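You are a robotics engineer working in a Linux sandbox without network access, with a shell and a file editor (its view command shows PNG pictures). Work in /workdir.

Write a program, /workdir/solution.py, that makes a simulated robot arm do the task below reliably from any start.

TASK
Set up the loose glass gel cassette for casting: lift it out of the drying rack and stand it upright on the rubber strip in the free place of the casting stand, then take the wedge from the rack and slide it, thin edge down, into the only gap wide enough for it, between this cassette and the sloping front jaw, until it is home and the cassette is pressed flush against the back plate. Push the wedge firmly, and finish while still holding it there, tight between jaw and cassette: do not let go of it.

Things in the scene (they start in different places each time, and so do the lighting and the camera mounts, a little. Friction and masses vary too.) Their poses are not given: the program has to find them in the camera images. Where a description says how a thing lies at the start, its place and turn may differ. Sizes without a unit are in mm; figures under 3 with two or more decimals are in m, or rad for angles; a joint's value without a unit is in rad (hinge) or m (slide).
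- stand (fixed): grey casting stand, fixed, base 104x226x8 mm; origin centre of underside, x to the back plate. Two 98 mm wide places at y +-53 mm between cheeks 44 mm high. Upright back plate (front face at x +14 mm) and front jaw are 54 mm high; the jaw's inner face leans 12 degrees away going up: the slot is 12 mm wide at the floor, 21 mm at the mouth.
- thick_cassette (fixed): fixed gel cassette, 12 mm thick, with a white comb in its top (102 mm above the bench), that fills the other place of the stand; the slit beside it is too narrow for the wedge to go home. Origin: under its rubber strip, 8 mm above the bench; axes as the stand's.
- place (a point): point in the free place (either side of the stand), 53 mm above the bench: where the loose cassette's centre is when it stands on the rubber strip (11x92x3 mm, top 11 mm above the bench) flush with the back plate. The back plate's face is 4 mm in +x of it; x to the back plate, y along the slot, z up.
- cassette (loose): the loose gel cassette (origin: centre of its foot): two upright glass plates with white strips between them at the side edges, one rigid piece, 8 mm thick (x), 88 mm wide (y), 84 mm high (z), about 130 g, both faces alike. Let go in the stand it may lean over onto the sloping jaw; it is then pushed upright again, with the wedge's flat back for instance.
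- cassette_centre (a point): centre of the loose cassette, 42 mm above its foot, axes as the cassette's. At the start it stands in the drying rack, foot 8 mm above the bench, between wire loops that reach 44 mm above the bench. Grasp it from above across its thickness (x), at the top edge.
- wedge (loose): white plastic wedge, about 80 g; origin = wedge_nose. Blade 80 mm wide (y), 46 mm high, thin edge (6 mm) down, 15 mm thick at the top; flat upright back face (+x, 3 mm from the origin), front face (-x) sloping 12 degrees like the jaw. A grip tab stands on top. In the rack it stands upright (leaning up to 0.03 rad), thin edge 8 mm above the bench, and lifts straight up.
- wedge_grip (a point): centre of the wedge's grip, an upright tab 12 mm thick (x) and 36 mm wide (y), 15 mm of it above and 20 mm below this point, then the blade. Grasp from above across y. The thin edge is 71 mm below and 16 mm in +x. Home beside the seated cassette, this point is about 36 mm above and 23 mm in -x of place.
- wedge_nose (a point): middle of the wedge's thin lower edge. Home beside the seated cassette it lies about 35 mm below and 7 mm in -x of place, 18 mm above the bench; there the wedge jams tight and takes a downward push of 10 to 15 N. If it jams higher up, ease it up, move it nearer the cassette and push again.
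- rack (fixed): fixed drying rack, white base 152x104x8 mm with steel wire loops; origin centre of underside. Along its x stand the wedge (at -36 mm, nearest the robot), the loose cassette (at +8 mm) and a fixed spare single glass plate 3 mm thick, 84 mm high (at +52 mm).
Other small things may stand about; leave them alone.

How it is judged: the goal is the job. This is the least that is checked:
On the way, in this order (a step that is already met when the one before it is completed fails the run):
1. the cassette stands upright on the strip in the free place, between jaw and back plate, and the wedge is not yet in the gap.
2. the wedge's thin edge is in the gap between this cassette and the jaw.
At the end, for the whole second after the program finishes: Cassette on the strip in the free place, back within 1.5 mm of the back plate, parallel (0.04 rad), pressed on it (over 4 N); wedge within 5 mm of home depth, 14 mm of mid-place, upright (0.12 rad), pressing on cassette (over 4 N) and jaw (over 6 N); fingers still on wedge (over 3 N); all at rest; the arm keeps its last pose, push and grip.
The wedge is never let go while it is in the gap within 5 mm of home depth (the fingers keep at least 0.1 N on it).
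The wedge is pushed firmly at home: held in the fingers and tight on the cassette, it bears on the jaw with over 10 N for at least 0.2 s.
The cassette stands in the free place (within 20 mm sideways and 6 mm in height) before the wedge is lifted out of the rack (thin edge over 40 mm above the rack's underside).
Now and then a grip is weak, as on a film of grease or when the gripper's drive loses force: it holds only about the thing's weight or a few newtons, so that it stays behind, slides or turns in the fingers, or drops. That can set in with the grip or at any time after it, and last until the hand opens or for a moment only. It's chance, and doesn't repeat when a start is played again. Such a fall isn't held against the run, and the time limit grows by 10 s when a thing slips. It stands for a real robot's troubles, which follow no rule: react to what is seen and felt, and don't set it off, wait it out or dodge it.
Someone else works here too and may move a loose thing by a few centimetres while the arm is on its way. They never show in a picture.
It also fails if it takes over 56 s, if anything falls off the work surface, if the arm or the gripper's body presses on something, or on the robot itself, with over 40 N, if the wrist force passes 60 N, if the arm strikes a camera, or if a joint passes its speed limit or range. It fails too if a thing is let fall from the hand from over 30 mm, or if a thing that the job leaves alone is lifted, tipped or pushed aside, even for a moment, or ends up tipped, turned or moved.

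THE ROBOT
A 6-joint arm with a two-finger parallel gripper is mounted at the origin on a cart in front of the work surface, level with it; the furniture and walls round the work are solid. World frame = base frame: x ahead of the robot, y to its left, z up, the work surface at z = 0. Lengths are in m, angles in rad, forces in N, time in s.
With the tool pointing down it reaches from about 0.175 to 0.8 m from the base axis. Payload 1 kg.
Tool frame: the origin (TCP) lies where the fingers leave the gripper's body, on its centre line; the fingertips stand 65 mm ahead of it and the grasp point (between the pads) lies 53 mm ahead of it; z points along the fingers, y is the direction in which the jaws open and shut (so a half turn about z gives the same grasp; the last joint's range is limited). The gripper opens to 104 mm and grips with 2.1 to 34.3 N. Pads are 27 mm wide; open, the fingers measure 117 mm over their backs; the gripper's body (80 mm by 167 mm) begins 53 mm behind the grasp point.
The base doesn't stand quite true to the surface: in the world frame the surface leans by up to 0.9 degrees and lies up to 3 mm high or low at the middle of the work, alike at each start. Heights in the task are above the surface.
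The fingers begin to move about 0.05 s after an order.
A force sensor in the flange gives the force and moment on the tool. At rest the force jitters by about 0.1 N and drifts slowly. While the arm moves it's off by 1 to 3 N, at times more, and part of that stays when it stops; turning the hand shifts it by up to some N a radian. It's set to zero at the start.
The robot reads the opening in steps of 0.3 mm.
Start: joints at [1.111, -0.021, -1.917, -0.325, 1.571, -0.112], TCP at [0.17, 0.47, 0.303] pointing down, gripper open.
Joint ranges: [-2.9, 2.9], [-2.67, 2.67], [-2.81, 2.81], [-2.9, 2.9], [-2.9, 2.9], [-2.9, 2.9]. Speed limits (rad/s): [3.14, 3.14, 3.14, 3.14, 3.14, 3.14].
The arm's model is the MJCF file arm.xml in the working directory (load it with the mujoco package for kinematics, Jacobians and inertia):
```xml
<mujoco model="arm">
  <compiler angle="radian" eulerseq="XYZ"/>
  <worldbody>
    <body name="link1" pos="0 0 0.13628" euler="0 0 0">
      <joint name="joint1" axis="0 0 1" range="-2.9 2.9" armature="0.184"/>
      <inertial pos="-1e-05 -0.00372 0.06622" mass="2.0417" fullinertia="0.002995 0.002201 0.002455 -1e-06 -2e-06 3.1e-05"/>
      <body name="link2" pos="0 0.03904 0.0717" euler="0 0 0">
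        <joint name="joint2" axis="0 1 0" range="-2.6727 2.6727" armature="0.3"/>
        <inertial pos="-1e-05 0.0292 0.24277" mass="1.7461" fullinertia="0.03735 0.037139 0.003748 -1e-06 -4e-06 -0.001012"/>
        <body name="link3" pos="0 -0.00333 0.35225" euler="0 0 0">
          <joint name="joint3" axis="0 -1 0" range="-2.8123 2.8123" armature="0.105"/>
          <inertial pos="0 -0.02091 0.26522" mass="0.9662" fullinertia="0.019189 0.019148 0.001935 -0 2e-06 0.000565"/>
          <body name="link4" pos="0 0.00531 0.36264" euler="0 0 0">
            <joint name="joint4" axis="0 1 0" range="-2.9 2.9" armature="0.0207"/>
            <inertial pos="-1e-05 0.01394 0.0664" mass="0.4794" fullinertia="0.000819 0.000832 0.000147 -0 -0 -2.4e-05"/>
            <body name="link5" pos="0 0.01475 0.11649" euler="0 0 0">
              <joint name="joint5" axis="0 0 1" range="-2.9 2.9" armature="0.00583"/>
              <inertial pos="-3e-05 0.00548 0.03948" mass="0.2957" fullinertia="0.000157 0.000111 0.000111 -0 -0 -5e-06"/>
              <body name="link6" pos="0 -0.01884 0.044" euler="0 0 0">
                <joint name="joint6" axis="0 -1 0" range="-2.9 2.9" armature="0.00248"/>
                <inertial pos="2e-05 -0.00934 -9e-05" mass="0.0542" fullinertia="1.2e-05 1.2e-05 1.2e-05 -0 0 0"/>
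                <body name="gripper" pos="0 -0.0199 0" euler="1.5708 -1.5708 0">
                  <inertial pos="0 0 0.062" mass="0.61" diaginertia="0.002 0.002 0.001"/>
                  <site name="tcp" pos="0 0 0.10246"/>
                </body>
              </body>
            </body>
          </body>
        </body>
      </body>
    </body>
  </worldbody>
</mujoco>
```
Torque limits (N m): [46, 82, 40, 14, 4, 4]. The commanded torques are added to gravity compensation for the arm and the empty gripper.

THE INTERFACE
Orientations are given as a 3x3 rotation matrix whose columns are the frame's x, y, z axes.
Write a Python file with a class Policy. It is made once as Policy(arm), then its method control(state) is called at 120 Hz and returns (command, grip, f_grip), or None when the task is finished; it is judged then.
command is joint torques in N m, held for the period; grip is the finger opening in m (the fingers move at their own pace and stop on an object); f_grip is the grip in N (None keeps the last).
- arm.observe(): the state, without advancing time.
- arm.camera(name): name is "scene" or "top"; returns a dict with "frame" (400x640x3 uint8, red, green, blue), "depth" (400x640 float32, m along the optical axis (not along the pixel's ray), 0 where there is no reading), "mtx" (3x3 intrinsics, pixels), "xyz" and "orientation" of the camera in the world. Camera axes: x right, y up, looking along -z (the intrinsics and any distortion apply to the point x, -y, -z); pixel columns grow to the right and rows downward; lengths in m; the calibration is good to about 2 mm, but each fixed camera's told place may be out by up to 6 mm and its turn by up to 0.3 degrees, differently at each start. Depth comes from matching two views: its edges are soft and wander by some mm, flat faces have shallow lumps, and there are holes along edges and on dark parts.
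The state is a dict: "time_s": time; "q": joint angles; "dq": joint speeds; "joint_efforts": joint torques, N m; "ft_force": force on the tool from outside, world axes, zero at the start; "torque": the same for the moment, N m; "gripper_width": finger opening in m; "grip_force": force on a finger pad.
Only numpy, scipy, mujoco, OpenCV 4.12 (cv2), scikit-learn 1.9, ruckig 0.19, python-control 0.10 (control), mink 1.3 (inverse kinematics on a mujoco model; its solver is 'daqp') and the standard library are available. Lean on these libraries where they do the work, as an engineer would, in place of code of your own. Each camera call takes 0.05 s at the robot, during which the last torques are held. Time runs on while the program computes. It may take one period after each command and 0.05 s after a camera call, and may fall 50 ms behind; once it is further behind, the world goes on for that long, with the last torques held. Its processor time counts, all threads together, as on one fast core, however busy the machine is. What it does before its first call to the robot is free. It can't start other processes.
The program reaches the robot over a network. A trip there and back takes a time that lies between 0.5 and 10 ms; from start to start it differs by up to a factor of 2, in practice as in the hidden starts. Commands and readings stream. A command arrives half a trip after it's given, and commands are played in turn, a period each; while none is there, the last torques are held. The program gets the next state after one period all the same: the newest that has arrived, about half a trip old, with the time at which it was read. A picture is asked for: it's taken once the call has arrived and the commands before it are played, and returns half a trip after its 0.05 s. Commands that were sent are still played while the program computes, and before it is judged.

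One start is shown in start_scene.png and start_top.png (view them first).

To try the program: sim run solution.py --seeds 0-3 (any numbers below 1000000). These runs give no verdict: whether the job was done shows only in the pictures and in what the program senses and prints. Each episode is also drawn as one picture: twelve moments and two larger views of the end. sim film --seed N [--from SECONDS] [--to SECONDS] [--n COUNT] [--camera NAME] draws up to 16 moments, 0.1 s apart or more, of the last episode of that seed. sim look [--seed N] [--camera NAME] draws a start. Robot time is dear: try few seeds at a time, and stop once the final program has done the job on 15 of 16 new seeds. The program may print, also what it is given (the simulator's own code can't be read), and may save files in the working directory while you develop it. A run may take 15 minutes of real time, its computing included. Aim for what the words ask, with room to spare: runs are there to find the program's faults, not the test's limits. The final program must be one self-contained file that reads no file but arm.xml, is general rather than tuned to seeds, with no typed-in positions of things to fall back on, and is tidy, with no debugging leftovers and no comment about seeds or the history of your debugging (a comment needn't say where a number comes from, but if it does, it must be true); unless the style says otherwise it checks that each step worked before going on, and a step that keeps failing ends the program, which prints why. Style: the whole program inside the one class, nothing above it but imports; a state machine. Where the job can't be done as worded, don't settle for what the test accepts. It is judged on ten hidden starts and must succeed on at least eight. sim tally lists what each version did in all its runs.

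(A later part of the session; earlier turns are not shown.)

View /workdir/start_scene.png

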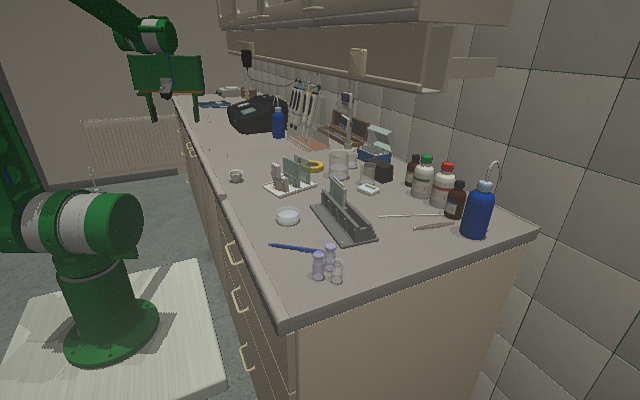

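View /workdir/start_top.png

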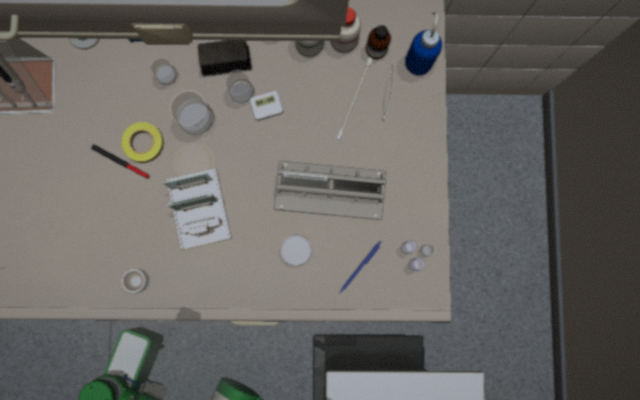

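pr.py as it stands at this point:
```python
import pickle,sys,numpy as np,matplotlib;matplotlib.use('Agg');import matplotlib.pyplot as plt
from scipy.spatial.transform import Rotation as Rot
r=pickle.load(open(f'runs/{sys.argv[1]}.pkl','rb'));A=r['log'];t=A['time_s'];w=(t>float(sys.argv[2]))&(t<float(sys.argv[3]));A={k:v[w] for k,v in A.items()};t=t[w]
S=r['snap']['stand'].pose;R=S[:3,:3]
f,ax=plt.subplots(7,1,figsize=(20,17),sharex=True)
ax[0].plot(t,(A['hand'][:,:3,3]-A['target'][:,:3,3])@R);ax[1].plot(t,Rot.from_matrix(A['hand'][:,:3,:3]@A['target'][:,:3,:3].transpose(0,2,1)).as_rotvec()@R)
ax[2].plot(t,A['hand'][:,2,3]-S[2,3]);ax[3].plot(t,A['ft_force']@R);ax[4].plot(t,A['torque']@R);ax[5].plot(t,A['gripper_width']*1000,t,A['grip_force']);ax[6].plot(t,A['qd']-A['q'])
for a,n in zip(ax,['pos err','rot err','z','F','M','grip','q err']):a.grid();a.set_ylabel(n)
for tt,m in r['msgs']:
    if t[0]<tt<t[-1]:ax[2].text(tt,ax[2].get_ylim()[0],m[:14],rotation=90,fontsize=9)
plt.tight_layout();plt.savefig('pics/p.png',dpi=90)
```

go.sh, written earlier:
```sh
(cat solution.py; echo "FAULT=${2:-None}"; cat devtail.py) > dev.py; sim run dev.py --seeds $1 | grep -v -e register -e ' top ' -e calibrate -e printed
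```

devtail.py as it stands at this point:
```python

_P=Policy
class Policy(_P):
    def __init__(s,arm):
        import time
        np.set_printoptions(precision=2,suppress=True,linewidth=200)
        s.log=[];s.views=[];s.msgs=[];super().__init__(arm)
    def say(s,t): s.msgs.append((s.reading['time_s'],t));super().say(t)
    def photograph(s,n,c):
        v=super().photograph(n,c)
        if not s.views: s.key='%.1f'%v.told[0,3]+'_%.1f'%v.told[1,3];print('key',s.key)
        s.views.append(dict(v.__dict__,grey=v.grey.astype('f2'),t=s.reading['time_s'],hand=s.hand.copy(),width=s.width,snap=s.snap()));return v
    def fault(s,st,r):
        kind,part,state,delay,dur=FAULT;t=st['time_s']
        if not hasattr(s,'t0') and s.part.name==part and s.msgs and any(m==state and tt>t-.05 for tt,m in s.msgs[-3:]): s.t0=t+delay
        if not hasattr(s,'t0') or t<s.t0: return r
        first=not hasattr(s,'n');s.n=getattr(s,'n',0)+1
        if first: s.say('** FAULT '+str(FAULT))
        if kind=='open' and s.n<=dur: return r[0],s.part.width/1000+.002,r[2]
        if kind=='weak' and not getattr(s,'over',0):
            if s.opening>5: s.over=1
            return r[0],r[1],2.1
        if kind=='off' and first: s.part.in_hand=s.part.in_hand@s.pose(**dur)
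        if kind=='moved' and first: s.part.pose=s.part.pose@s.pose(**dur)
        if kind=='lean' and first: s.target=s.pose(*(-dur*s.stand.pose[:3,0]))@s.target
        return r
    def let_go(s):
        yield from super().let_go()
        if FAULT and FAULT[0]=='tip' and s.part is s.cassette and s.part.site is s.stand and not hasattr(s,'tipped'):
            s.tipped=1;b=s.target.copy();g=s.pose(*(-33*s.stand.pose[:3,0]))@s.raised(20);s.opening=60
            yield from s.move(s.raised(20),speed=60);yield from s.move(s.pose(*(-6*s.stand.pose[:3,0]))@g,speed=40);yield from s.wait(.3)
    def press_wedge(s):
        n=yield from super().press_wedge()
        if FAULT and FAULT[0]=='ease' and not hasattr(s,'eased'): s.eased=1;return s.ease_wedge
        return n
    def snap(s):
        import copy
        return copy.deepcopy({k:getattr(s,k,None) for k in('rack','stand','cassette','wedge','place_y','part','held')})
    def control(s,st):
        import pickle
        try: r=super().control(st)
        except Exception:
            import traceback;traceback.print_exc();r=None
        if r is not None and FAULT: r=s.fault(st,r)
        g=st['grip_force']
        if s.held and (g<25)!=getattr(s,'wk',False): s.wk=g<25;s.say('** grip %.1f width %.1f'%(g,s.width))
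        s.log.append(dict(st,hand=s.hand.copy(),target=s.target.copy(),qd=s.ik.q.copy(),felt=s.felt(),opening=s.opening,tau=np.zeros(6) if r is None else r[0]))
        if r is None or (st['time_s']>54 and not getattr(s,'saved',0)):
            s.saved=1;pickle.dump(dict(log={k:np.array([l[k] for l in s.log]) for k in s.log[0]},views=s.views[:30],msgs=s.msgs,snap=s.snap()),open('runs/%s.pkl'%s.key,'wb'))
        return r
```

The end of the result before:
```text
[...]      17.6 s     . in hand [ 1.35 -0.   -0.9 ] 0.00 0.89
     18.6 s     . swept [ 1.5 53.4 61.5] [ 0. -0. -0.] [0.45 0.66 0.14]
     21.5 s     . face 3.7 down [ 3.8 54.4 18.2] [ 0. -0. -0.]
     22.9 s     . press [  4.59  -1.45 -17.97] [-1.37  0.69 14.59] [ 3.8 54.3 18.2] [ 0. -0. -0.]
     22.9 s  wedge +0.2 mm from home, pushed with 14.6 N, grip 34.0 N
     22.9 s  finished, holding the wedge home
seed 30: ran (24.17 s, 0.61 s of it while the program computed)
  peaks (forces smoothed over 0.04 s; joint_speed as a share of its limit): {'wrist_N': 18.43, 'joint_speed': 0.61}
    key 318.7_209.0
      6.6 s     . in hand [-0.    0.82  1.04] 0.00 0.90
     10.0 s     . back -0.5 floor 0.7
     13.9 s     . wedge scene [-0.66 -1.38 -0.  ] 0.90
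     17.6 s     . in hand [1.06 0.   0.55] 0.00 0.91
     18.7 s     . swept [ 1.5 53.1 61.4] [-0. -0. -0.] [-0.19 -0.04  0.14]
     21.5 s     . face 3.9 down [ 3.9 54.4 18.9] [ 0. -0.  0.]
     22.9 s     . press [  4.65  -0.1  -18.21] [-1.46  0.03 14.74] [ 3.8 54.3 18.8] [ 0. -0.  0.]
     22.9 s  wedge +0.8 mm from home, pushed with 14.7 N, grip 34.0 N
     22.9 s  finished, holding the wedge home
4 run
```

```bash
cd /workdir; sim run solution.py --seeds 2000-2007 > f1.txt; grep -v -E -e 's  [a-z_]*$' -e printed -e drawn f1.txt
```

```bash
cd /workdir; sim run solution.py --seeds 2008-2015 > f2.txt; grep -v -E -e 's  [a-z_]*$' -e printed -e drawn f2.txt; sim tally | tail -2
```

```text
seed 2000: ran (24.51 s, 0.68 s of it while the program computed)
  peaks (forces smoothed over 0.04 s; joint_speed as a share of its limit): {'wrist_N': 17.93, 'joint_speed': 0.68}
     23.2 s  wedge -0.6 mm from home, pushed with 14.9 N, grip 34.0 N
     23.2 s  finished, holding the wedge home
seed 2001: ran (24.82 s, 0.71 s of it while the program computed)
  peaks (forces smoothed over 0.04 s; joint_speed as a share of its limit): {'wrist_N': 19.03, 'joint_speed': 0.7}
     23.5 s  wedge -0.3 mm from home, pushed with 14.8 N, grip 34.0 N
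     23.5 s  finished, holding the wedge home
seed 2002: ran (24.43 s, 0.64 s of it while the program computed)
  peaks (forces smoothed over 0.04 s; joint_speed as a share of its limit): {'wrist_N': 17.94, 'joint_speed': 0.64}
     23.1 s  wedge -0.1 mm from home, pushed with 14.8 N, grip 34.0 N
     23.1 s  finished, holding the wedge home
seed 2003: ran (28.81 s, 0.68 s of it while the program computed)
  peaks (forces smoothed over 0.04 s; joint_speed as a share of its limit): {'wrist_N': 18.31, 'joint_speed': 0.62}
      5.8 s  the cassette did not come out cleanly
     27.5 s  wedge +0.3 mm from home, pushed with 15.1 N, grip 34.0 N
     27.5 s  finished, holding the wedge home
seed 2004: ran (25.28 s, 0.73 s of it while the program computed)
  peaks (forces smoothed over 0.04 s; joint_speed as a share of its limit): {'wrist_N': 18.48, 'joint_speed': 0.67}
     24.0 s  wedge -0.3 mm from home, pushed with 14.7 N, grip 34.0 N
     24.0 s  finished, holding the wedge home
seed 2005: ran (25.04 s, 0.71 s of it while the program computed)
  peaks (forces smoothed over 0.04 s; joint_speed as a share of its limit): {'wrist_N': 18.09, 'joint_speed': 0.66}
     23.7 s  wedge -0.0 mm from home, pushed with 14.9 N, grip 34.0 N
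     23.7 s  finished, holding the wedge home
seed 2006: ran (24.91 s, 0.76 s of it while the program computed)
  peaks (forces smoothed over 0.04 s; joint_speed as a share of its limit): {'wrist_N': 18.03, 'joint_speed': 0.69}
     23.6 s  wedge -0.4 mm from home, pushed with 14.9 N, grip 34.0 N
     23.6 s  finished, holding the wedge home
seed 2007: ran (24.86 s, 0.74 s of it while the program computed)
  peaks (forces smoothed over 0.04 s; joint_speed as a share of its limit): {'wrist_N': 18.15, 'joint_speed': 0.68}
     23.6 s  wedge +0.4 mm from home, pushed with 15.1 N, grip 34.0 N
     23.6 s  finished, holding the wedge home
8 run
```

```text
seed 2008: ran (24.62 s, 0.72 s of it while the program computed)
  peaks (forces smoothed over 0.04 s; joint_speed as a share of its limit): {'wrist_N': 18.02, 'joint_speed': 0.69}
     23.3 s  wedge -1.0 mm from home, pushed with 14.8 N, grip 34.0 N
     23.3 s  finished, holding the wedge home
seed 2009: ran (24.38 s, 0.64 s of it while the program computed)
  peaks (forces smoothed over 0.04 s; joint_speed as a share of its limit): {'wrist_N': 18.47, 'joint_speed': 0.62}
     23.1 s  wedge +0.7 mm from home, pushed with 14.7 N, grip 34.0 N
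     23.1 s  finished, holding the wedge home
seed 2010: ran (43.69 s, 0.68 s of it while the program computed)
  peaks (forces smoothed over 0.04 s; joint_speed as a share of its limit): {'wrist_N': 16.29, 'joint_speed': 0.63}
      6.1 s  the cassette did not come out cleanly
     27.8 s  wedge +6.0 mm from home, pushed with 15.0 N, grip 34.0 N
     27.8 s  the wedge is not tight at home
     31.6 s  wedge +9.6 mm from home, pushed with 15.3 N, grip 34.0 N
     31.6 s  the wedge is not tight at home
     35.2 s  wedge +9.6 mm from home, pushed with 15.1 N, grip 34.0 N
     35.2 s  the wedge is not tight at home
     38.8 s  wedge +9.5 mm from home, pushed with 15.0 N, grip 34.0 N
     38.8 s  the wedge is not tight at home
     42.4 s  wedge +10.8 mm from home, pushed with 15.2 N, grip 34.0 N
     42.4 s  giving up: the wedge is not tight at home
seed 2011: ran (24.57 s, 0.68 s of it while the program computed)
  peaks (forces smoothed over 0.04 s; joint_speed as a share of its limit): {'wrist_N': 17.66, 'joint_speed': 0.7}
     23.3 s  wedge -0.6 mm from home, pushed with 15.1 N, grip 34.0 N
     23.3 s  finished, holding the wedge home
seed 2012: ran (24.74 s, 0.68 s of it while the program computed)
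  peaks (forces smoothed over 0.04 s; joint_speed as a share of its limit): {'wrist_N': 19.11, 'joint_speed': 0.69}
     23.4 s  wedge -0.7 mm from home, pushed with 15.0 N, grip 34.0 N
     23.4 s  finished, holding the wedge home
seed 2013: ran (24.9 s, 0.7 s of it while the program computed)
  peaks (forces smoothed over 0.04 s; joint_speed as a share of its limit): {'wrist_N': 17.6, 'joint_speed': 0.71}
     23.6 s  wedge -0.9 mm from home, pushed with 14.9 N, grip 34.0 N
     23.6 s  finished, holding the wedge home
seed 2014: ran (24.9 s, 0.69 s of it while the program computed)
  peaks (forces smoothed over 0.04 s; joint_speed as a share of its limit): {'wrist_N': 17.5, 'joint_speed': 0.63}
     23.6 s  wedge -0.4 mm from home, pushed with 14.9 N, grip 34.0 N
     23.6 s  finished, holding the wedge home
seed 2015: ran (38.29 s, 0.75 s of it while the program computed)
  peaks (forces smoothed over 0.04 s; joint_speed as a share of its limit): {'wrist_N': 16.61, 'joint_speed': 0.7}
     23.3 s  wedge +13.8 mm from home, pushed with 15.2 N, grip 34.0 N
     23.3 s  the wedge is not tight at home
     26.7 s  wedge +13.6 mm from home, pushed with 15.0 N, grip 34.0 N
     26.7 s  the wedge is not tight at home
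     30.1 s  wedge +13.2 mm from home, pushed with 15.0 N, grip 34.0 N
     30.1 s  the wedge is not tight at home
     33.6 s  wedge +13.6 mm from home, pushed with 15.2 N, grip 34.0 N
     33.6 s  the wedge is not tight at home
     37.0 s  wedge +13.4 mm from home, pushed with 15.1 N, grip 34.0 N
     37.0 s  giving up: the wedge is not tight at home
8 run
version 25, dev.py: 4 runs, on seeds 27-30; peak wrist force 18 N, highest fall 0 mm, largest shift of a thing to be left alone 0 mm
version 26, solution.py as it stands: 16 runs, on seeds 2000-2015; peak wrist force 19 N, highest fall 0 mm, largest shift of a thing to be left alone 0 mm
```

```bash
cd /workdir; sed -n '/seed 2010: /,/31.6/p;/seed 2015: /,/26.7/p' f2.txt; sim film --seed 2015 --from 8 --to 12.5 --n 16 --camera scene; sim film --seed 2015 --from 12 --to 16 --n 4 --camera top; sh go.sh 2015;  sh go.sh 2010
```

```text
seed 2010: ran (43.69 s, 0.68 s of it while the program computed)
  peaks (forces smoothed over 0.04 s; joint_speed as a share of its limit): {'wrist_N': 16.29, 'joint_speed': 0.63}
  printed:
      0.0 s  survey
      0.5 s  approach
      3.9 s  grasp
      4.7 s  carry
      6.1 s  the cassette did not come out cleanly
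      6.1 s  approach
      7.9 s  grasp
      8.7 s  carry
     10.6 s  inspect
     11.0 s  enter_cassette
     12.5 s  seat_cassette
     16.1 s  check_cassette
     16.3 s  approach
     19.6 s  grasp
     20.3 s  carry
     22.4 s  inspect
     22.6 s  enter_wedge
     24.7 s  seat_wedge
     26.2 s  press_wedge
     27.8 s  wedge +6.0 mm from home, pushed with 15.0 N, grip 34.0 N
     27.8 s  the wedge is not tight at home
     27.8 s  ease_wedge
     28.7 s  seat_wedge
     30.0 s  press_wedge
     31.6 s  wedge +9.6 mm from home, pushed with 15.3 N, grip 34.0 N
seed 2015: ran (38.29 s, 0.75 s of it while the program computed)
  peaks (forces smoothed over 0.04 s; joint_speed as a share of its limit): {'wrist_N': 16.61, 'joint_speed': 0.7}
  printed:
      0.0 s  survey
      0.5 s  approach
      3.8 s  grasp
      4.6 s  carry
      6.7 s  inspect
      7.0 s  enter_cassette
      8.6 s  seat_cassette
     11.9 s  check_cassette
     12.2 s  approach
     15.2 s  grasp
     15.9 s  carry
     18.0 s  inspect
     18.3 s  enter_wedge
     20.4 s  seat_wedge
     21.8 s  press_wedge
     23.3 s  wedge +13.8 mm from home, pushed with 15.2 N, grip 34.0 N
     23.3 s  the wedge is not tight at home
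     23.3 s  ease_wedge
     24.0 s  seat_wedge
     25.2 s  press_wedge
     26.7 s  wedge +13.6 mm from home, pushed with 15.0 N, grip 34.0 N
picture: /workdir/pics/part_0_2015.png
picture: /workdir/pics/part_1_2015.png
seed 2015: ran (24.88 s, 0.78 s of it while the program computed)
  peaks (forces smoothed over 0.04 s; joint_speed as a share of its limit): {'wrist_N': 18.37, 'joint_speed': 0.7}
      0.0 s  survey
    key 345.2_186.6
      0.5 s  approach
      2.8 s     . cassette scene [-0.16  2.41  0.  ] 0.93
      3.8 s  grasp
      4.6 s  carry
      6.7 s  inspect
      7.1 s     . in hand [-0.   -1.94  0.65] 0.02 0.95
      7.1 s  enter_cassette
      8.6 s  seat_cassette
     10.5 s     . back 0.1 floor -0.7
     11.9 s  check_cassette
     12.2 s     . seated [ 10.1 -53.8  10.5] [0.   0.01 0.  ] 0.97
     12.2 s  approach
     14.2 s     . seated [ 10.1 -54.1  10.4] [0. 0. 0.] 0.96
     14.2 s     . wedge scene [-0.2   0.77  0.  ] 0.94
     15.2 s  grasp
     15.9 s  carry
     18.0 s  inspect
     18.3 s     . in hand [0.3  0.   1.53] 0.01 0.94
     18.3 s  enter_wedge
     19.4 s     . swept [  1.5 -53.5  61.4] [-0. -0.  0.] [-0.22  0.52 -0.52]
     20.4 s  seat_wedge
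     22.2 s     . face 3.5 down [  3.5 -53.6  17.7] [-0.    0.   -0.01]
     22.2 s  press_wedge
     23.6 s     . press [  4.26  -0.87 -17.8 ] [-1.81 -0.26 14.94] [  3.4 -53.6  17.7] [-0.    0.   -0.01]
     23.6 s  wedge -0.3 mm from home, pushed with 14.9 N, grip 34.0 N
     23.6 s  finished, holding the wedge home
seed 2015 drawn, picture: /workdir/pics/film_66_2015.png
1 run
seed 2010: ran (25.04 s, 0.68 s of it while the program computed)
  peaks (forces smoothed over 0.04 s; joint_speed as a share of its limit): {'wrist_N': 18.95, 'joint_speed': 0.63}
      0.0 s  survey
    key 338.0_186.8
      0.5 s  approach
      2.9 s     . cassette scene [0.21 2.56 0.  ] 0.94
      4.0 s  grasp
      4.7 s  carry
      6.7 s  inspect
      7.1 s     . in hand [ 0.   -3.33  0.9 ] 0.01 0.96
      7.1 s  enter_cassette
      8.6 s  seat_cassette
     10.5 s     . back 0.8 floor -1.2
     12.0 s  check_cassette
     12.2 s     . seated [ 10.1 -54.1  10.2] [0.   0.01 0.  ] 0.96
     12.2 s  approach
     14.5 s     . seated [ 11.1 -54.5  10.5] [ 0. -0.  0.] 0.97
     14.5 s     . wedge scene [ 0.77  1.62 -0.  ] 0.87
     15.5 s  grasp
     16.2 s  carry
     18.3 s  inspect
     18.6 s     . in hand [ 0.66 -0.    2.05] 0.01 0.96
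     18.6 s  enter_wedge
     19.6 s     . swept [  1.6 -53.5  61.6] [-0. -0.  0.] [-0.17 -0.54 -0.52]
     20.7 s  seat_wedge
     22.4 s     . face 3.3 down [  3.1 -53.6  17.7] [-0.  0. -0.]
     22.4 s  press_wedge
     23.7 s     . press [  4.14   0.97 -18.18] [-1.72 -0.29 15.01] [  3.  -53.6  17.6] [-0.  0. -0.]
     23.7 s  wedge -0.4 mm from home, pushed with 15.0 N, grip 34.0 N
     23.7 s  finished, holding the wedge home
seed 2010 drawn, picture: /workdir/pics/film_67_2010.png
1 run
```

View /workdir/pics/part_0_2015.png

```bash
cd /workdir; ls pics | grep -e 2015 -e 2010; python -c "
import cv2,numpy as np,glob
a=cv2.imread('pics/part_1_2015.png');print(a.shape)
fs=sorted(glob.glob('pics/film_*_2015.png'))+sorted(glob.glob('pics/film_*_2010.png'));print(fs)
ims=[np.hstack([cv2.resize(b[140:290,300:500],None,fx=4,fy=4,interpolation=cv2.INTER_CUBIC),cv2.resize(b[170:320,830:1030],None,fx=4,fy=4,interpolation=cv2.INTER_CUBIC)]) for b in [cv2.imread(f)[675:] for f in fs]]
cv2.imwrite('pics/z.png',np.vstack(ims))"
```

View /workdir/pics/z.png

View /workdir/pics/part_1_2015.png

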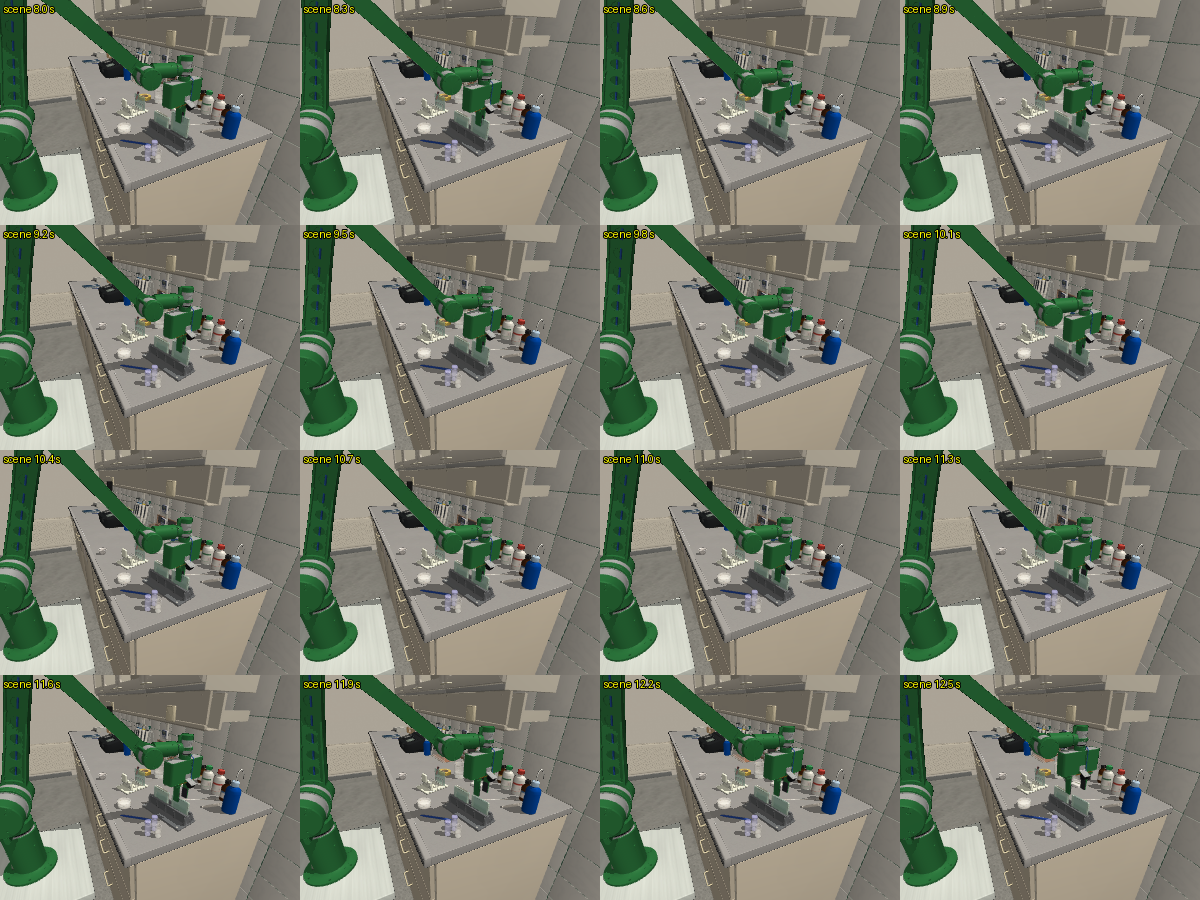

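```text
film_65_2010.png
film_65_2015.png
film_66_2015.png
film_67_2010.png
part_0_2015.png
part_1_2015.png
(900, 1200, 3)
['pics/film_65_2015.png', 'pics/film_66_2015.png', 'pics/film_65_2010.png', 'pics/film_67_2010.png']
```

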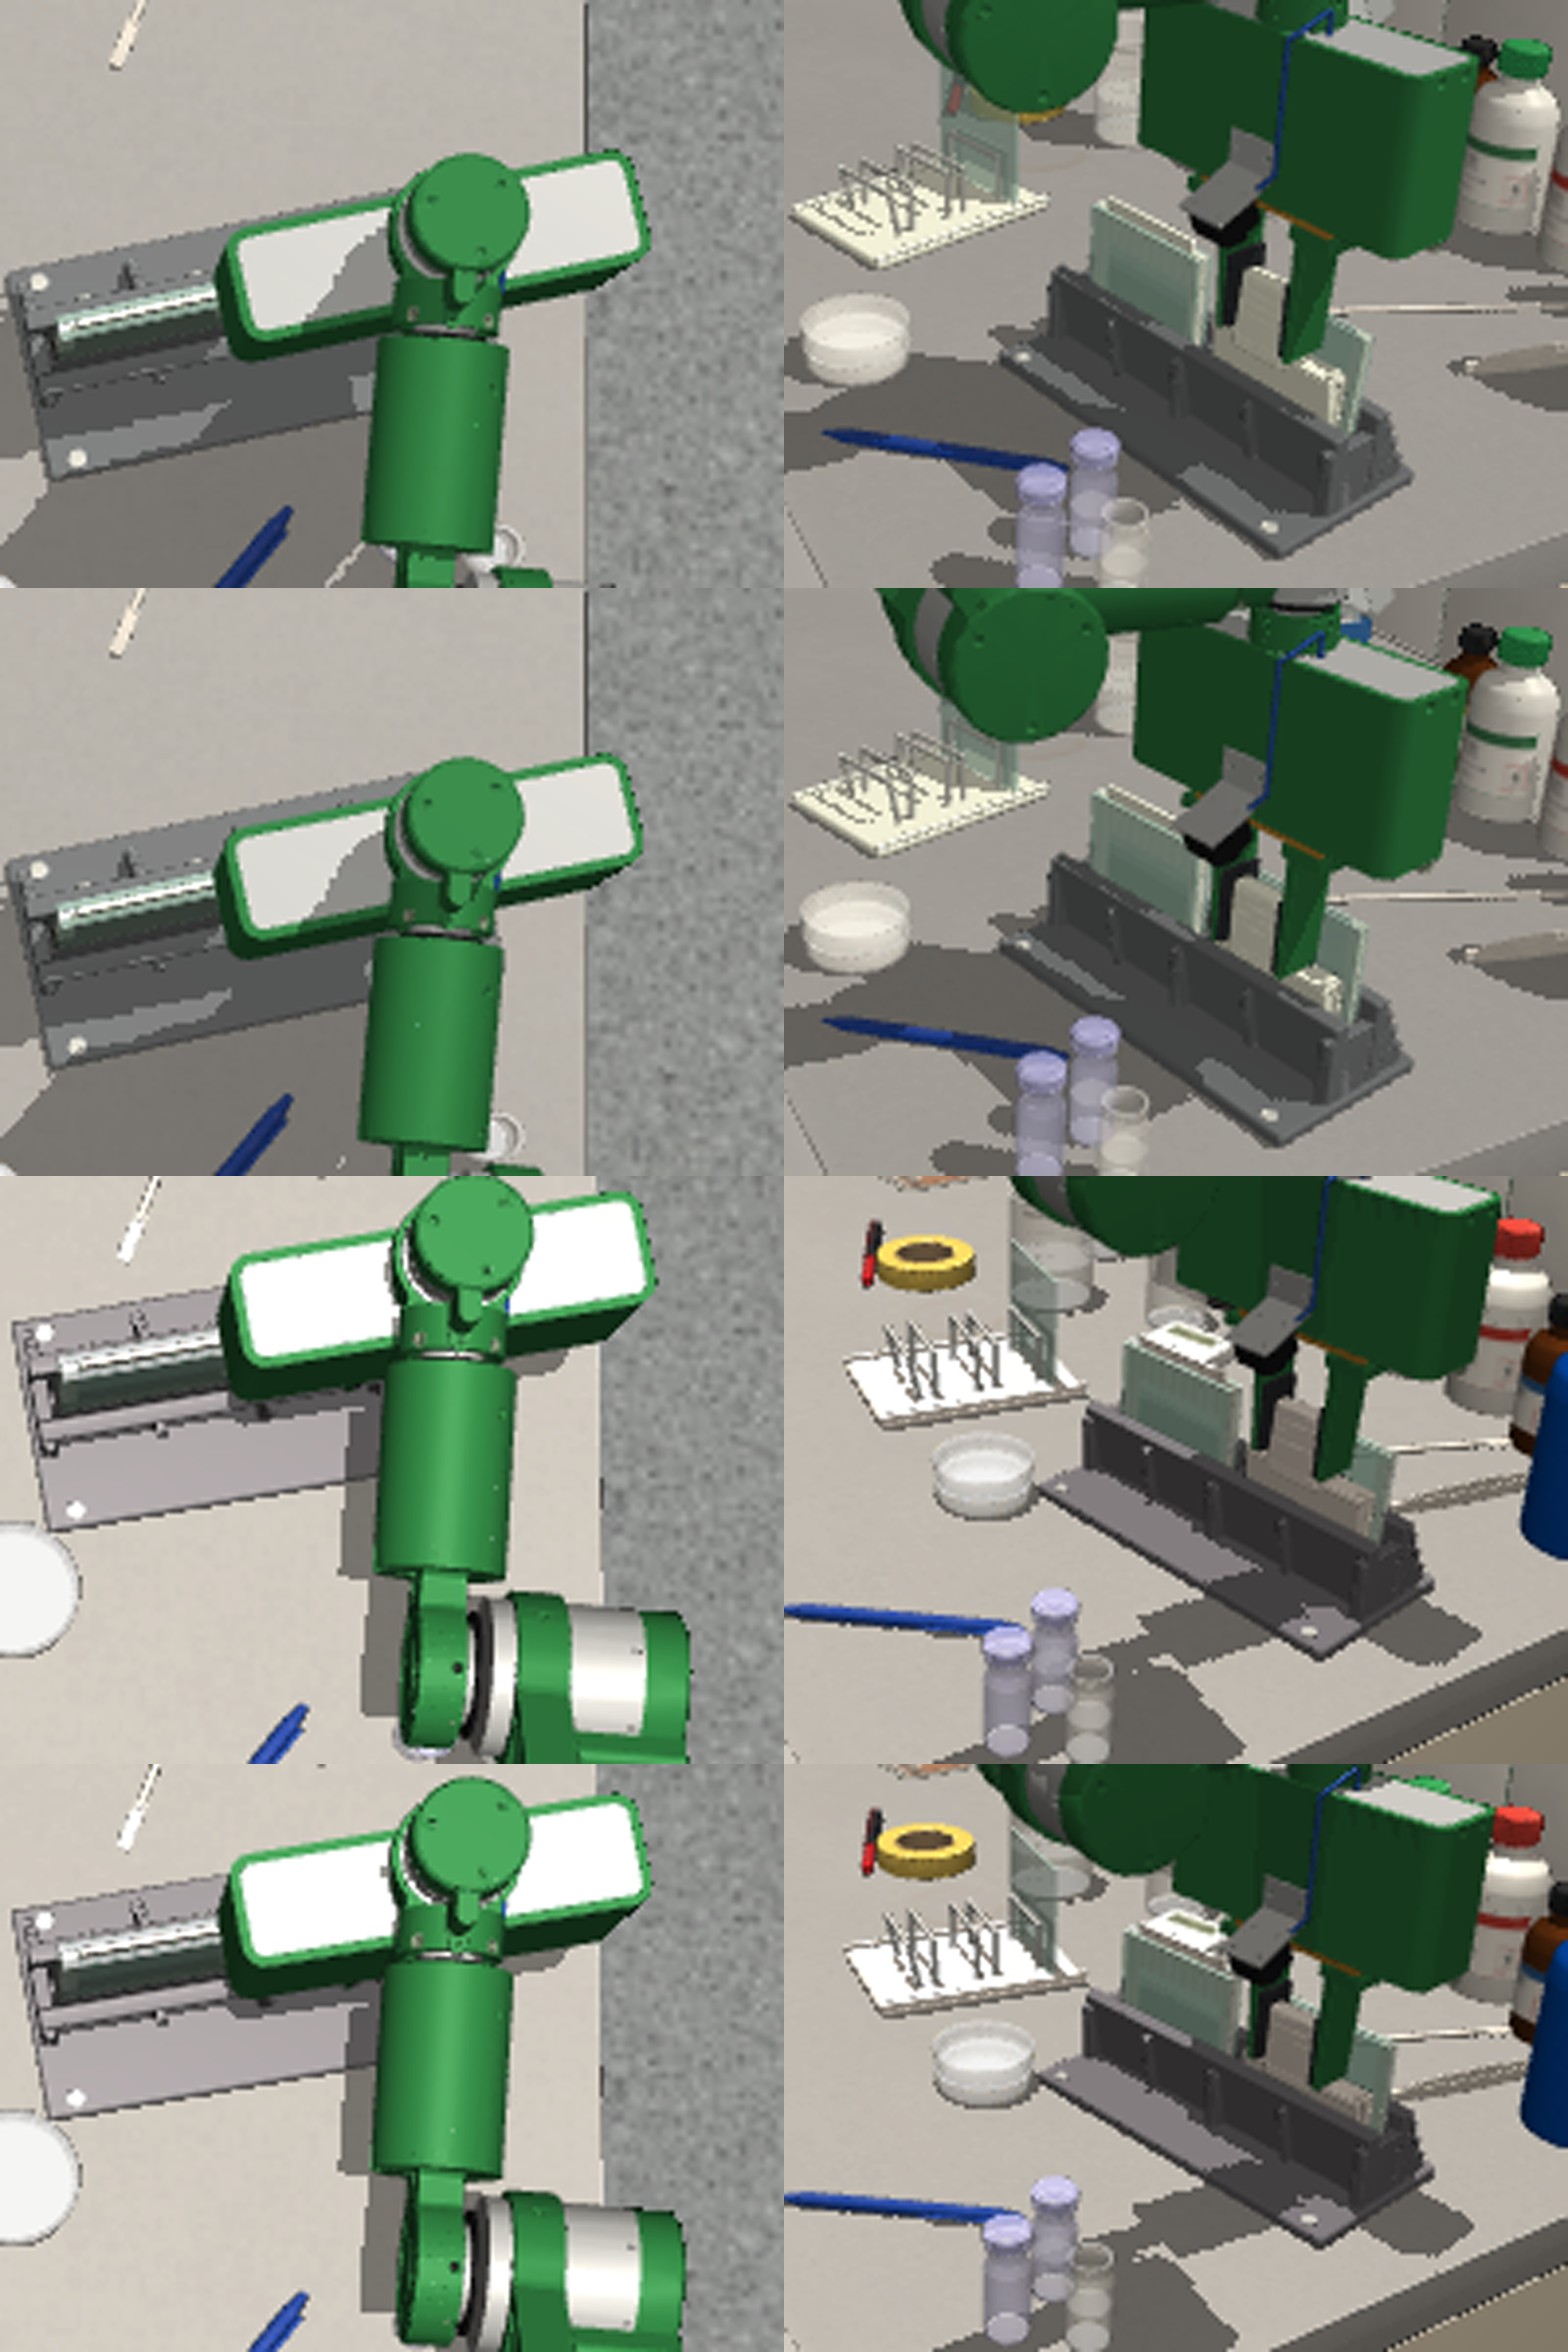

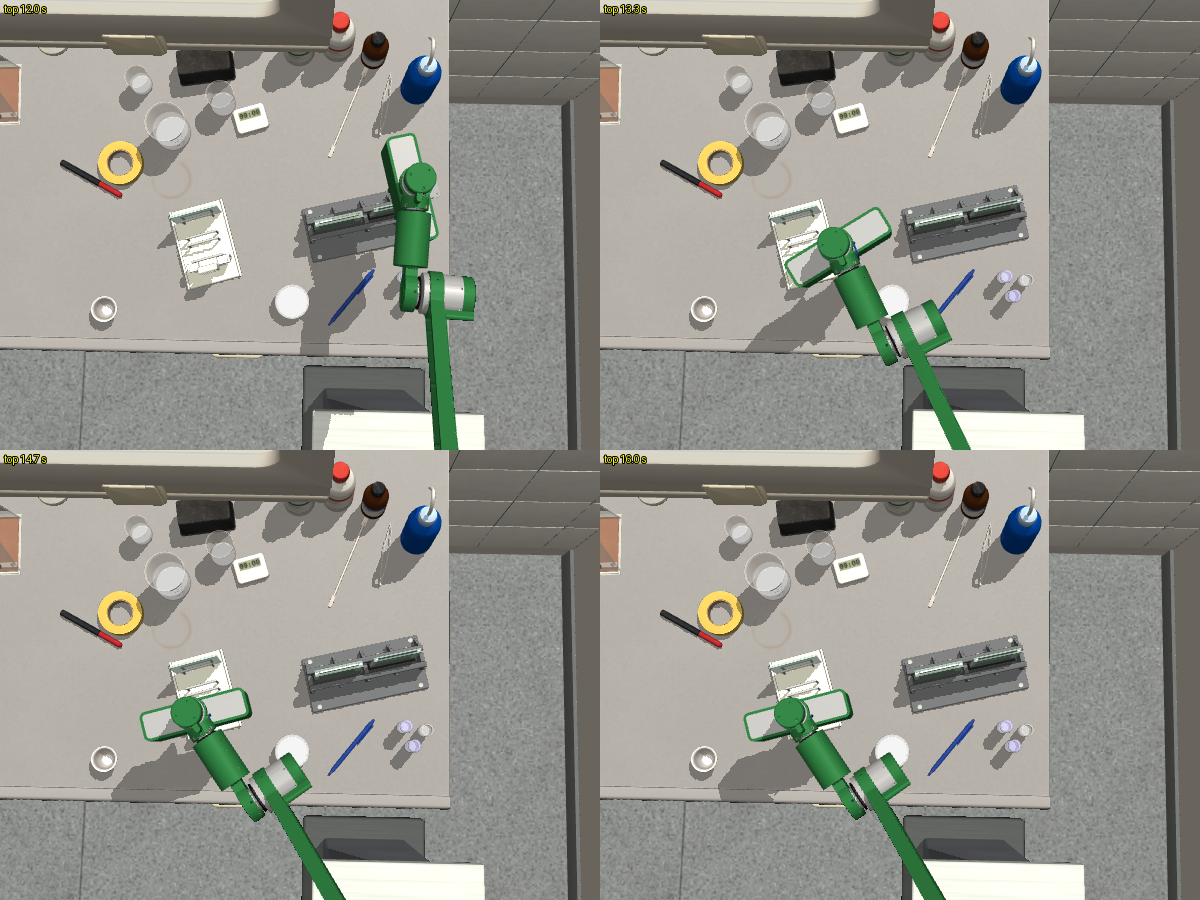

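```bash
cd /workdir; sim film --seed 2015 --from 12 --to 16 --n 4 --camera top; ls -t pics | head -2; python -c "
import cv2,numpy as np,glob,os
f=max(glob.glob('pics/part_*'),key=os.path.getmtime)
ims=[cv2.resize(cv2.imread(g)[625:705,890:1040],None,fx=10,fy=10,interpolation=cv2.INTER_CUBIC) for g in('pics/part_1_2015.png',f)]
cv2.imwrite('pics/z.png',np.vstack(ims))"; python pr.py 345.2_186.6 8 23.7
```

View /workdir/pics/z.png

View /workdir/pics/p.png

```text
picture: /workdir/pics/part_2_2015.png
part_2_2015.png
z.png
```

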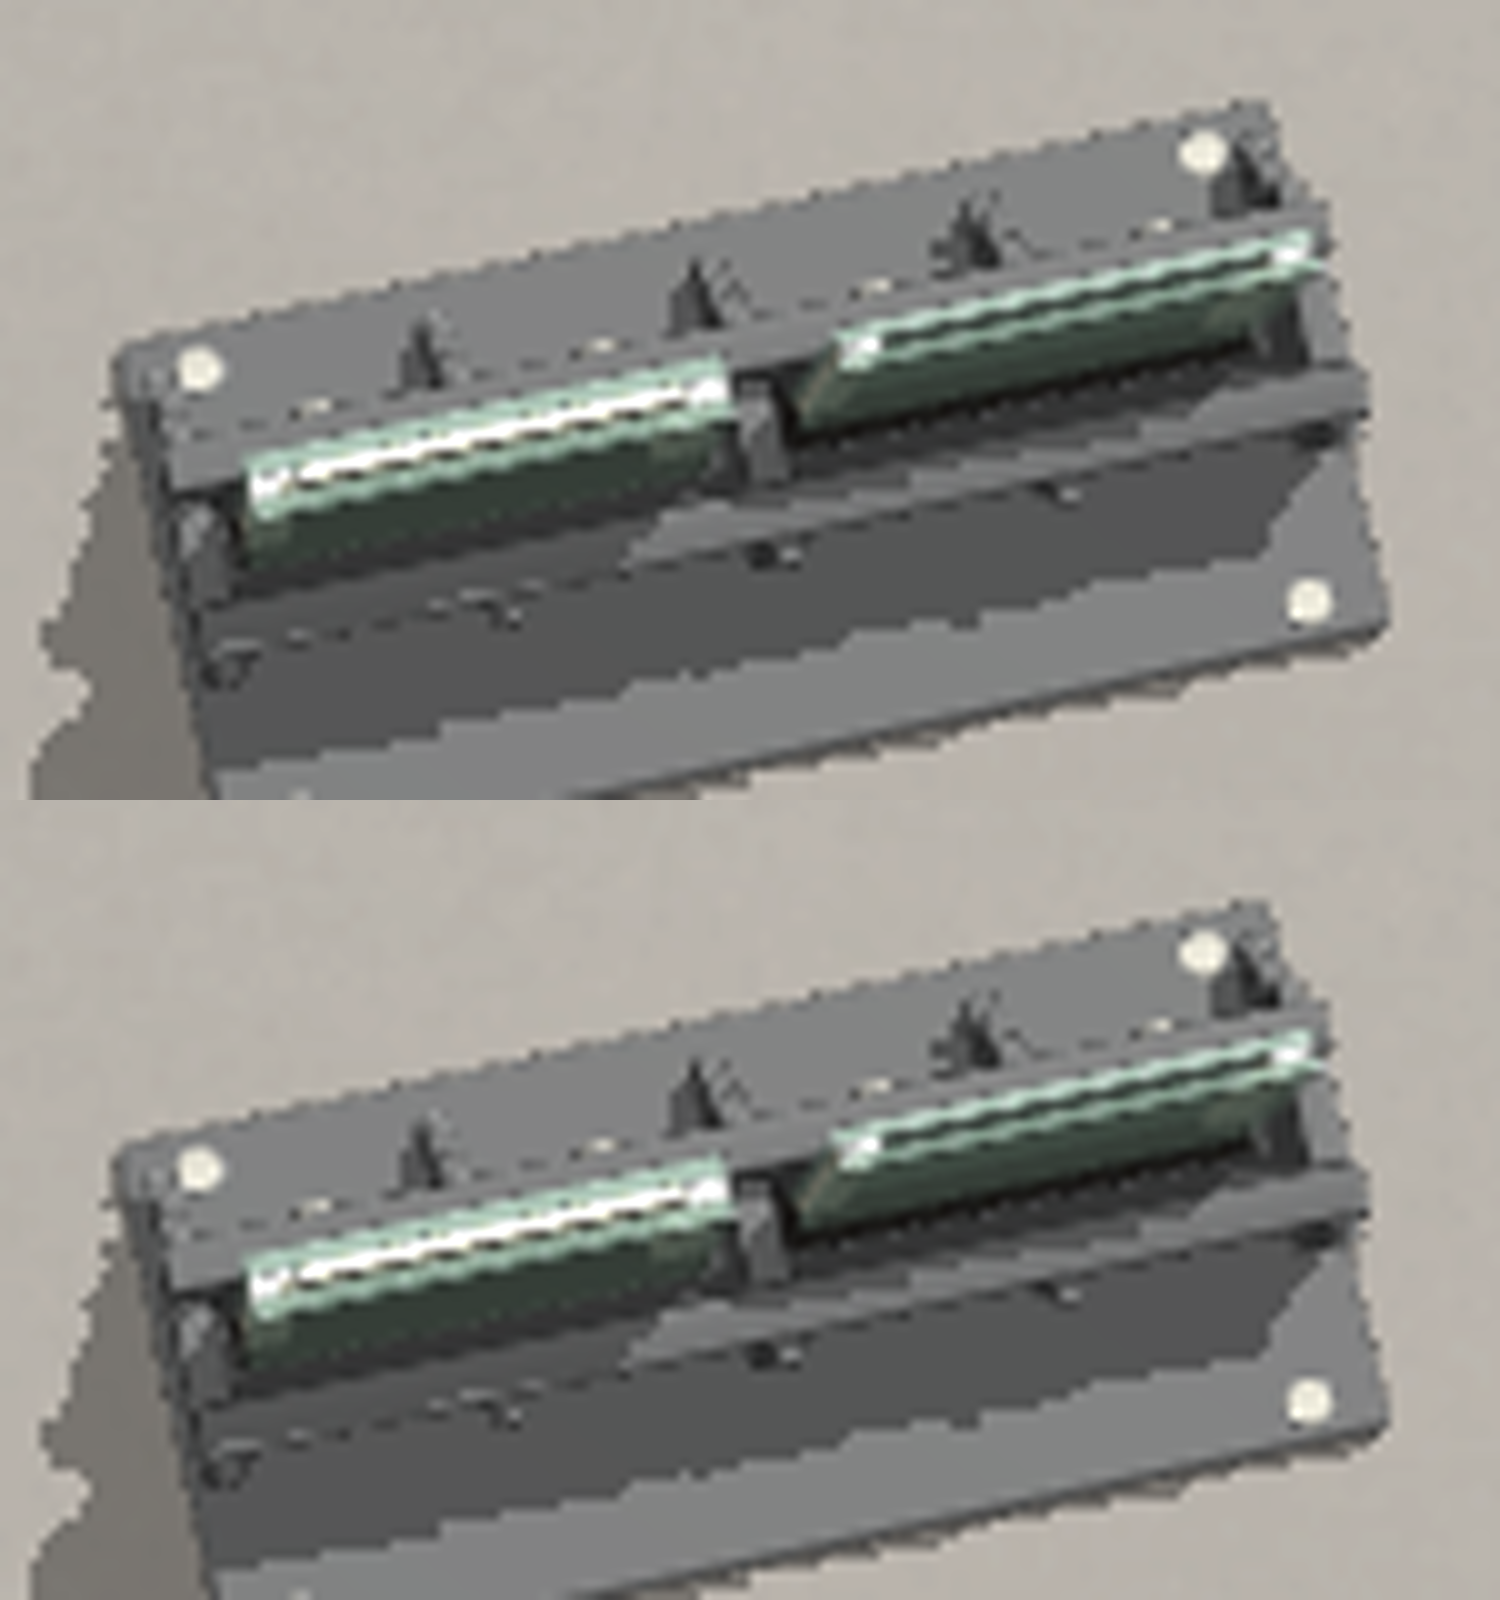

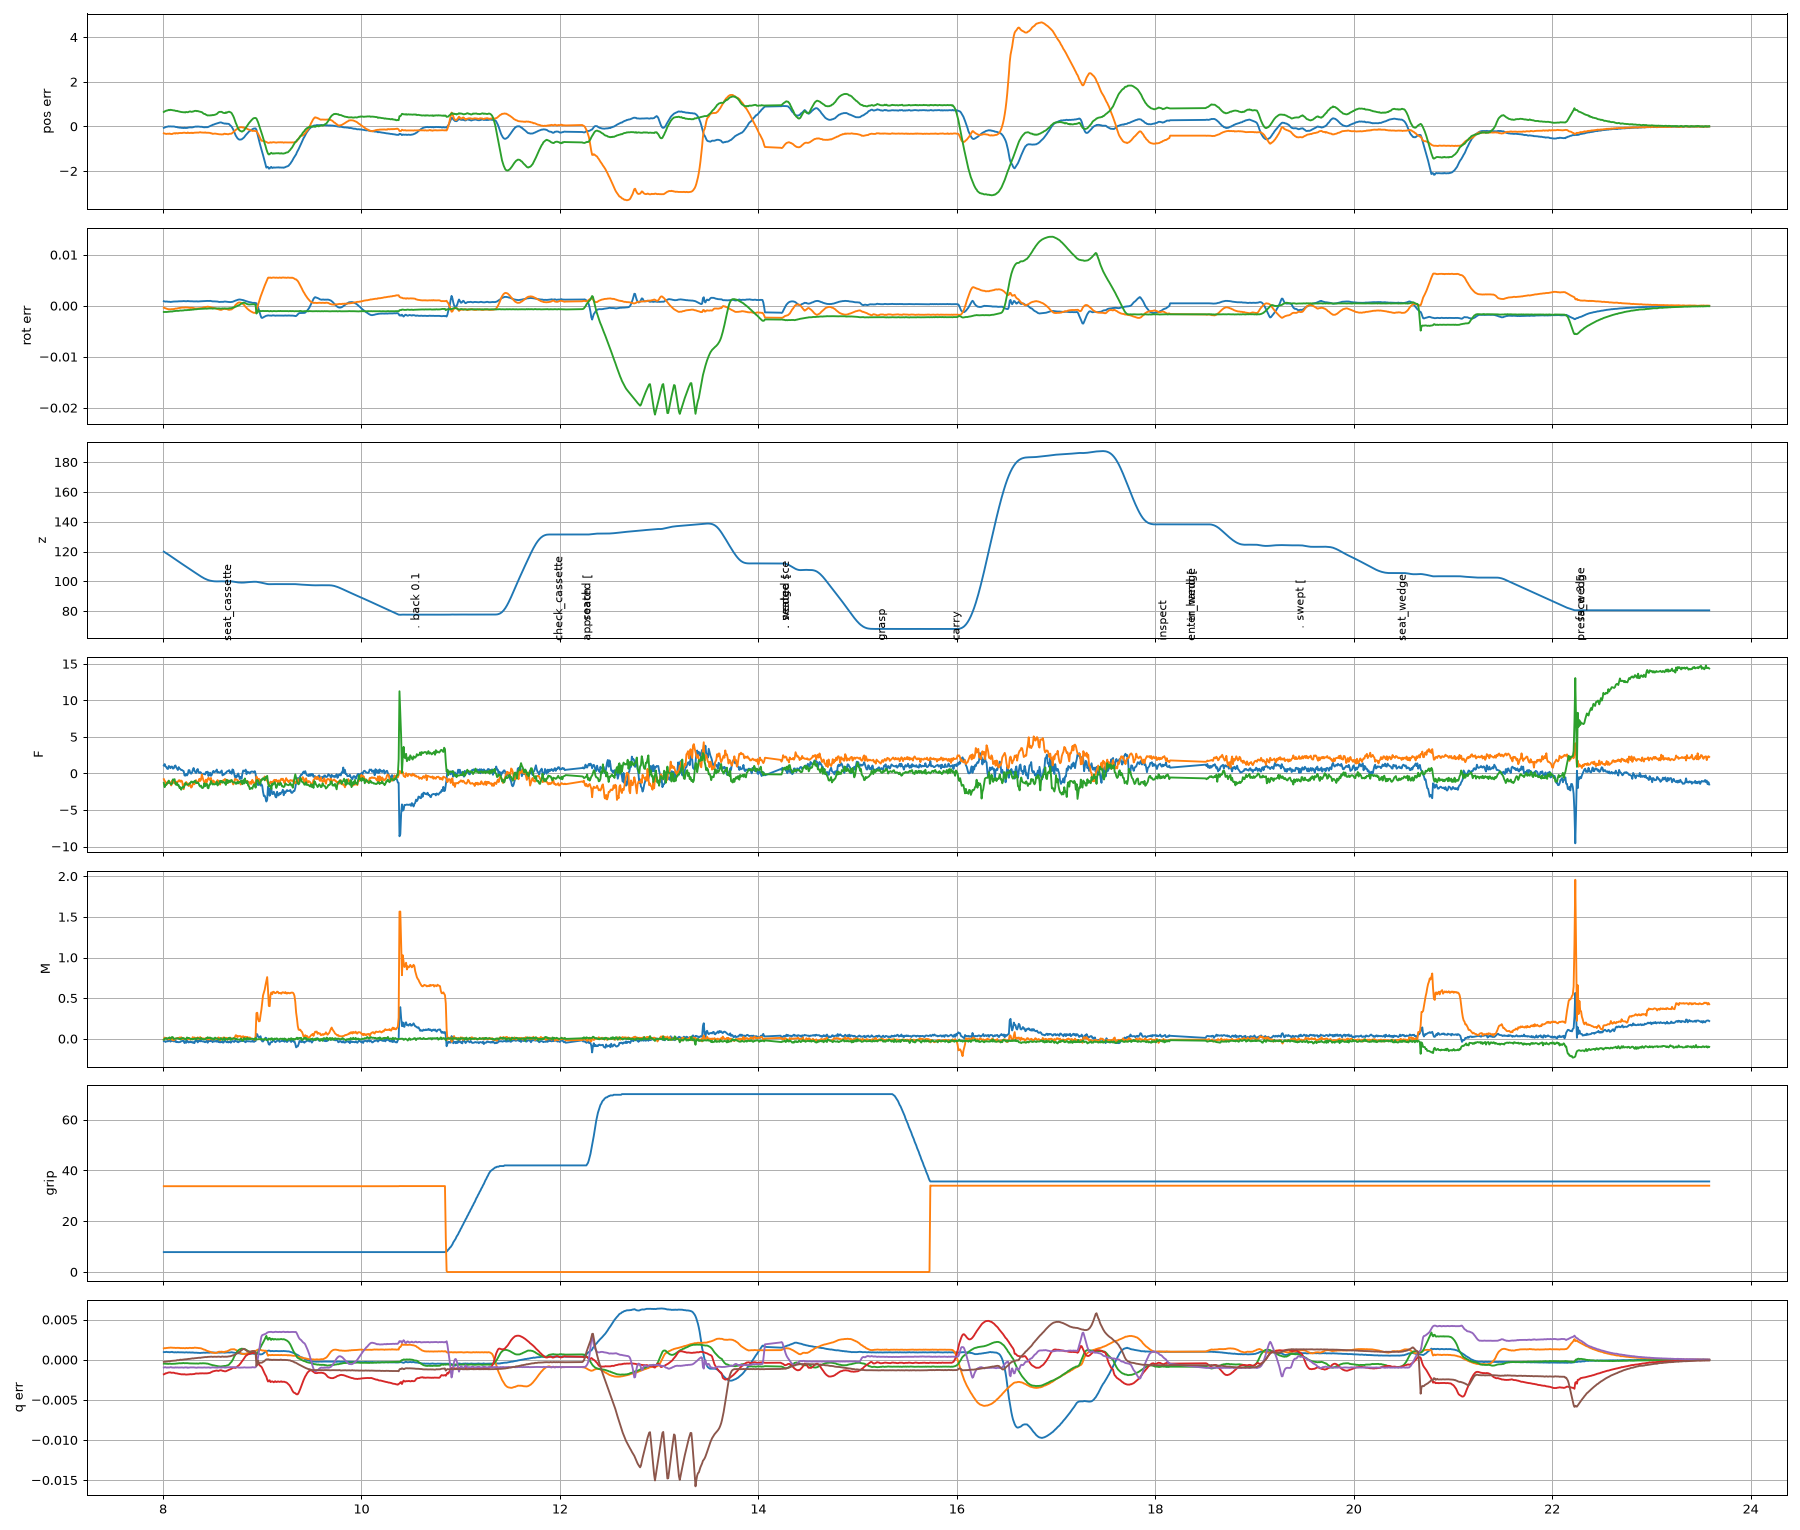

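```bash
cd /workdir; python - <<'E'
s=open('devtail.py').read()
s=s.replace("    def snap(s):","""    def enter_wedge(s):
        if FAULT and FAULT[0]=='turn' and not hasattr(s,'turned'):
            s.turned=1;G=s.pose(-16,0,62);s.wedge.in_hand=s.wedge.in_hand@G@s.pose(pitch=-FAULT[4])@np.linalg.inv(G)
        return (yield from super().enter_wedge())
    def snap(s):""")
open('devtail.py','w').write(s)
E
sh go.sh 2015 "('turn','x','x',0,0.07)" | sed -n '1,2p;/enter_wedge/,$p'
```

```text
seed 2015: ran (39.28 s, 0.74 s of it while the program computed)
  peaks (forces smoothed over 0.04 s; joint_speed as a share of its limit): {'wrist_N': 15.47, 'joint_speed': 0.7}
     18.3 s  enter_wedge
     19.4 s     . swept [  1.5 -53.4  61.4] [-0. -0.  0.] [-0.    0.33 -0.17]
     20.4 s  seat_wedge
     22.0 s     . face 6.9 down [  5.9 -53.6  27. ] [-0.    0.   -0.01]
     22.0 s  press_wedge
     23.4 s     . press [  3.1   -0.9  -18.03] [-1.89 -0.32 15.43] [  5.2 -53.5  25.3] [-0.    0.01 -0.01]
     23.6 s     . seen [  3.  -53.   27.6] [0. 0. 0.] 0.81
     23.6 s  wedge +9.6 mm from home, pushed with 15.5 N, grip 34.0 N
     23.6 s  the wedge is not tight at home
     23.6 s  ease_wedge
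     24.3 s  seat_wedge
     25.6 s     . face 6.7 down [  5.9 -53.7  29.2] [-0.    0.   -0.01]
     25.6 s  press_wedge
     26.9 s     . press [  3.71  -0.34 -18.77] [-1.63 -0.2  15.  ] [  5.2 -53.6  27.5] [-0.    0.   -0.01]
     27.1 s     . seen [  3.  -53.2  27.5] [0. 0. 0.] 0.81
     27.1 s  wedge +9.5 mm from home, pushed with 15.0 N, grip 34.0 N
     27.1 s  the wedge is not tight at home
     27.1 s  ease_wedge
     27.9 s  seat_wedge
     29.2 s     . face 6.7 down [  5.9 -53.7  29.3] [-0.    0.   -0.01]
     29.2 s  press_wedge
     30.6 s     . press [  2.92   0.82 -18.32] [-1.79 -0.45 15.13] [  5.2 -53.4  27.6] [-0.    0.   -0.01]
     30.8 s     . seen [  3.  -53.1  27.7] [0. 0. 0.] 0.81
     30.8 s  wedge +9.7 mm from home, pushed with 15.1 N, grip 34.0 N
     30.8 s  the wedge is not tight at home
     30.8 s  ease_wedge
     31.5 s  seat_wedge
     32.8 s     . face 6.7 down [  5.9 -53.7  29.3] [-0.    0.   -0.01]
     32.8 s  press_wedge
     34.1 s     . press [  3.65   0.75 -18.1 ] [-1.79 -0.37 15.24] [  5.3 -53.5  27.7] [-0.    0.   -0.01]
     34.3 s     . seen [  3.  -53.1  27.3] [0. 0. 0.] 0.80
     34.3 s  wedge +9.3 mm from home, pushed with 15.3 N, grip 34.0 N
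     34.3 s  the wedge is not tight at home
     34.3 s  ease_wedge
     35.1 s  seat_wedge
     36.5 s     . face 6.7 down [  5.9 -53.7  28.9] [-0.    0.   -0.01]
     36.5 s  press_wedge
     37.8 s     . press [  3.48  -0.54 -18.22] [-1.83 -0.19 15.17] [  5.3 -53.5  27.3] [-0.    0.   -0.01]
     38.0 s     . seen [  3.  -53.2  27.3] [0. 0. 0.] 0.81
     38.0 s  wedge +9.3 mm from home, pushed with 15.2 N, grip 34.0 N
     38.0 s  giving up: the wedge is not tight at home
seed 2015 drawn, picture: /workdir/pics/film_68_2015.png
1 run
```

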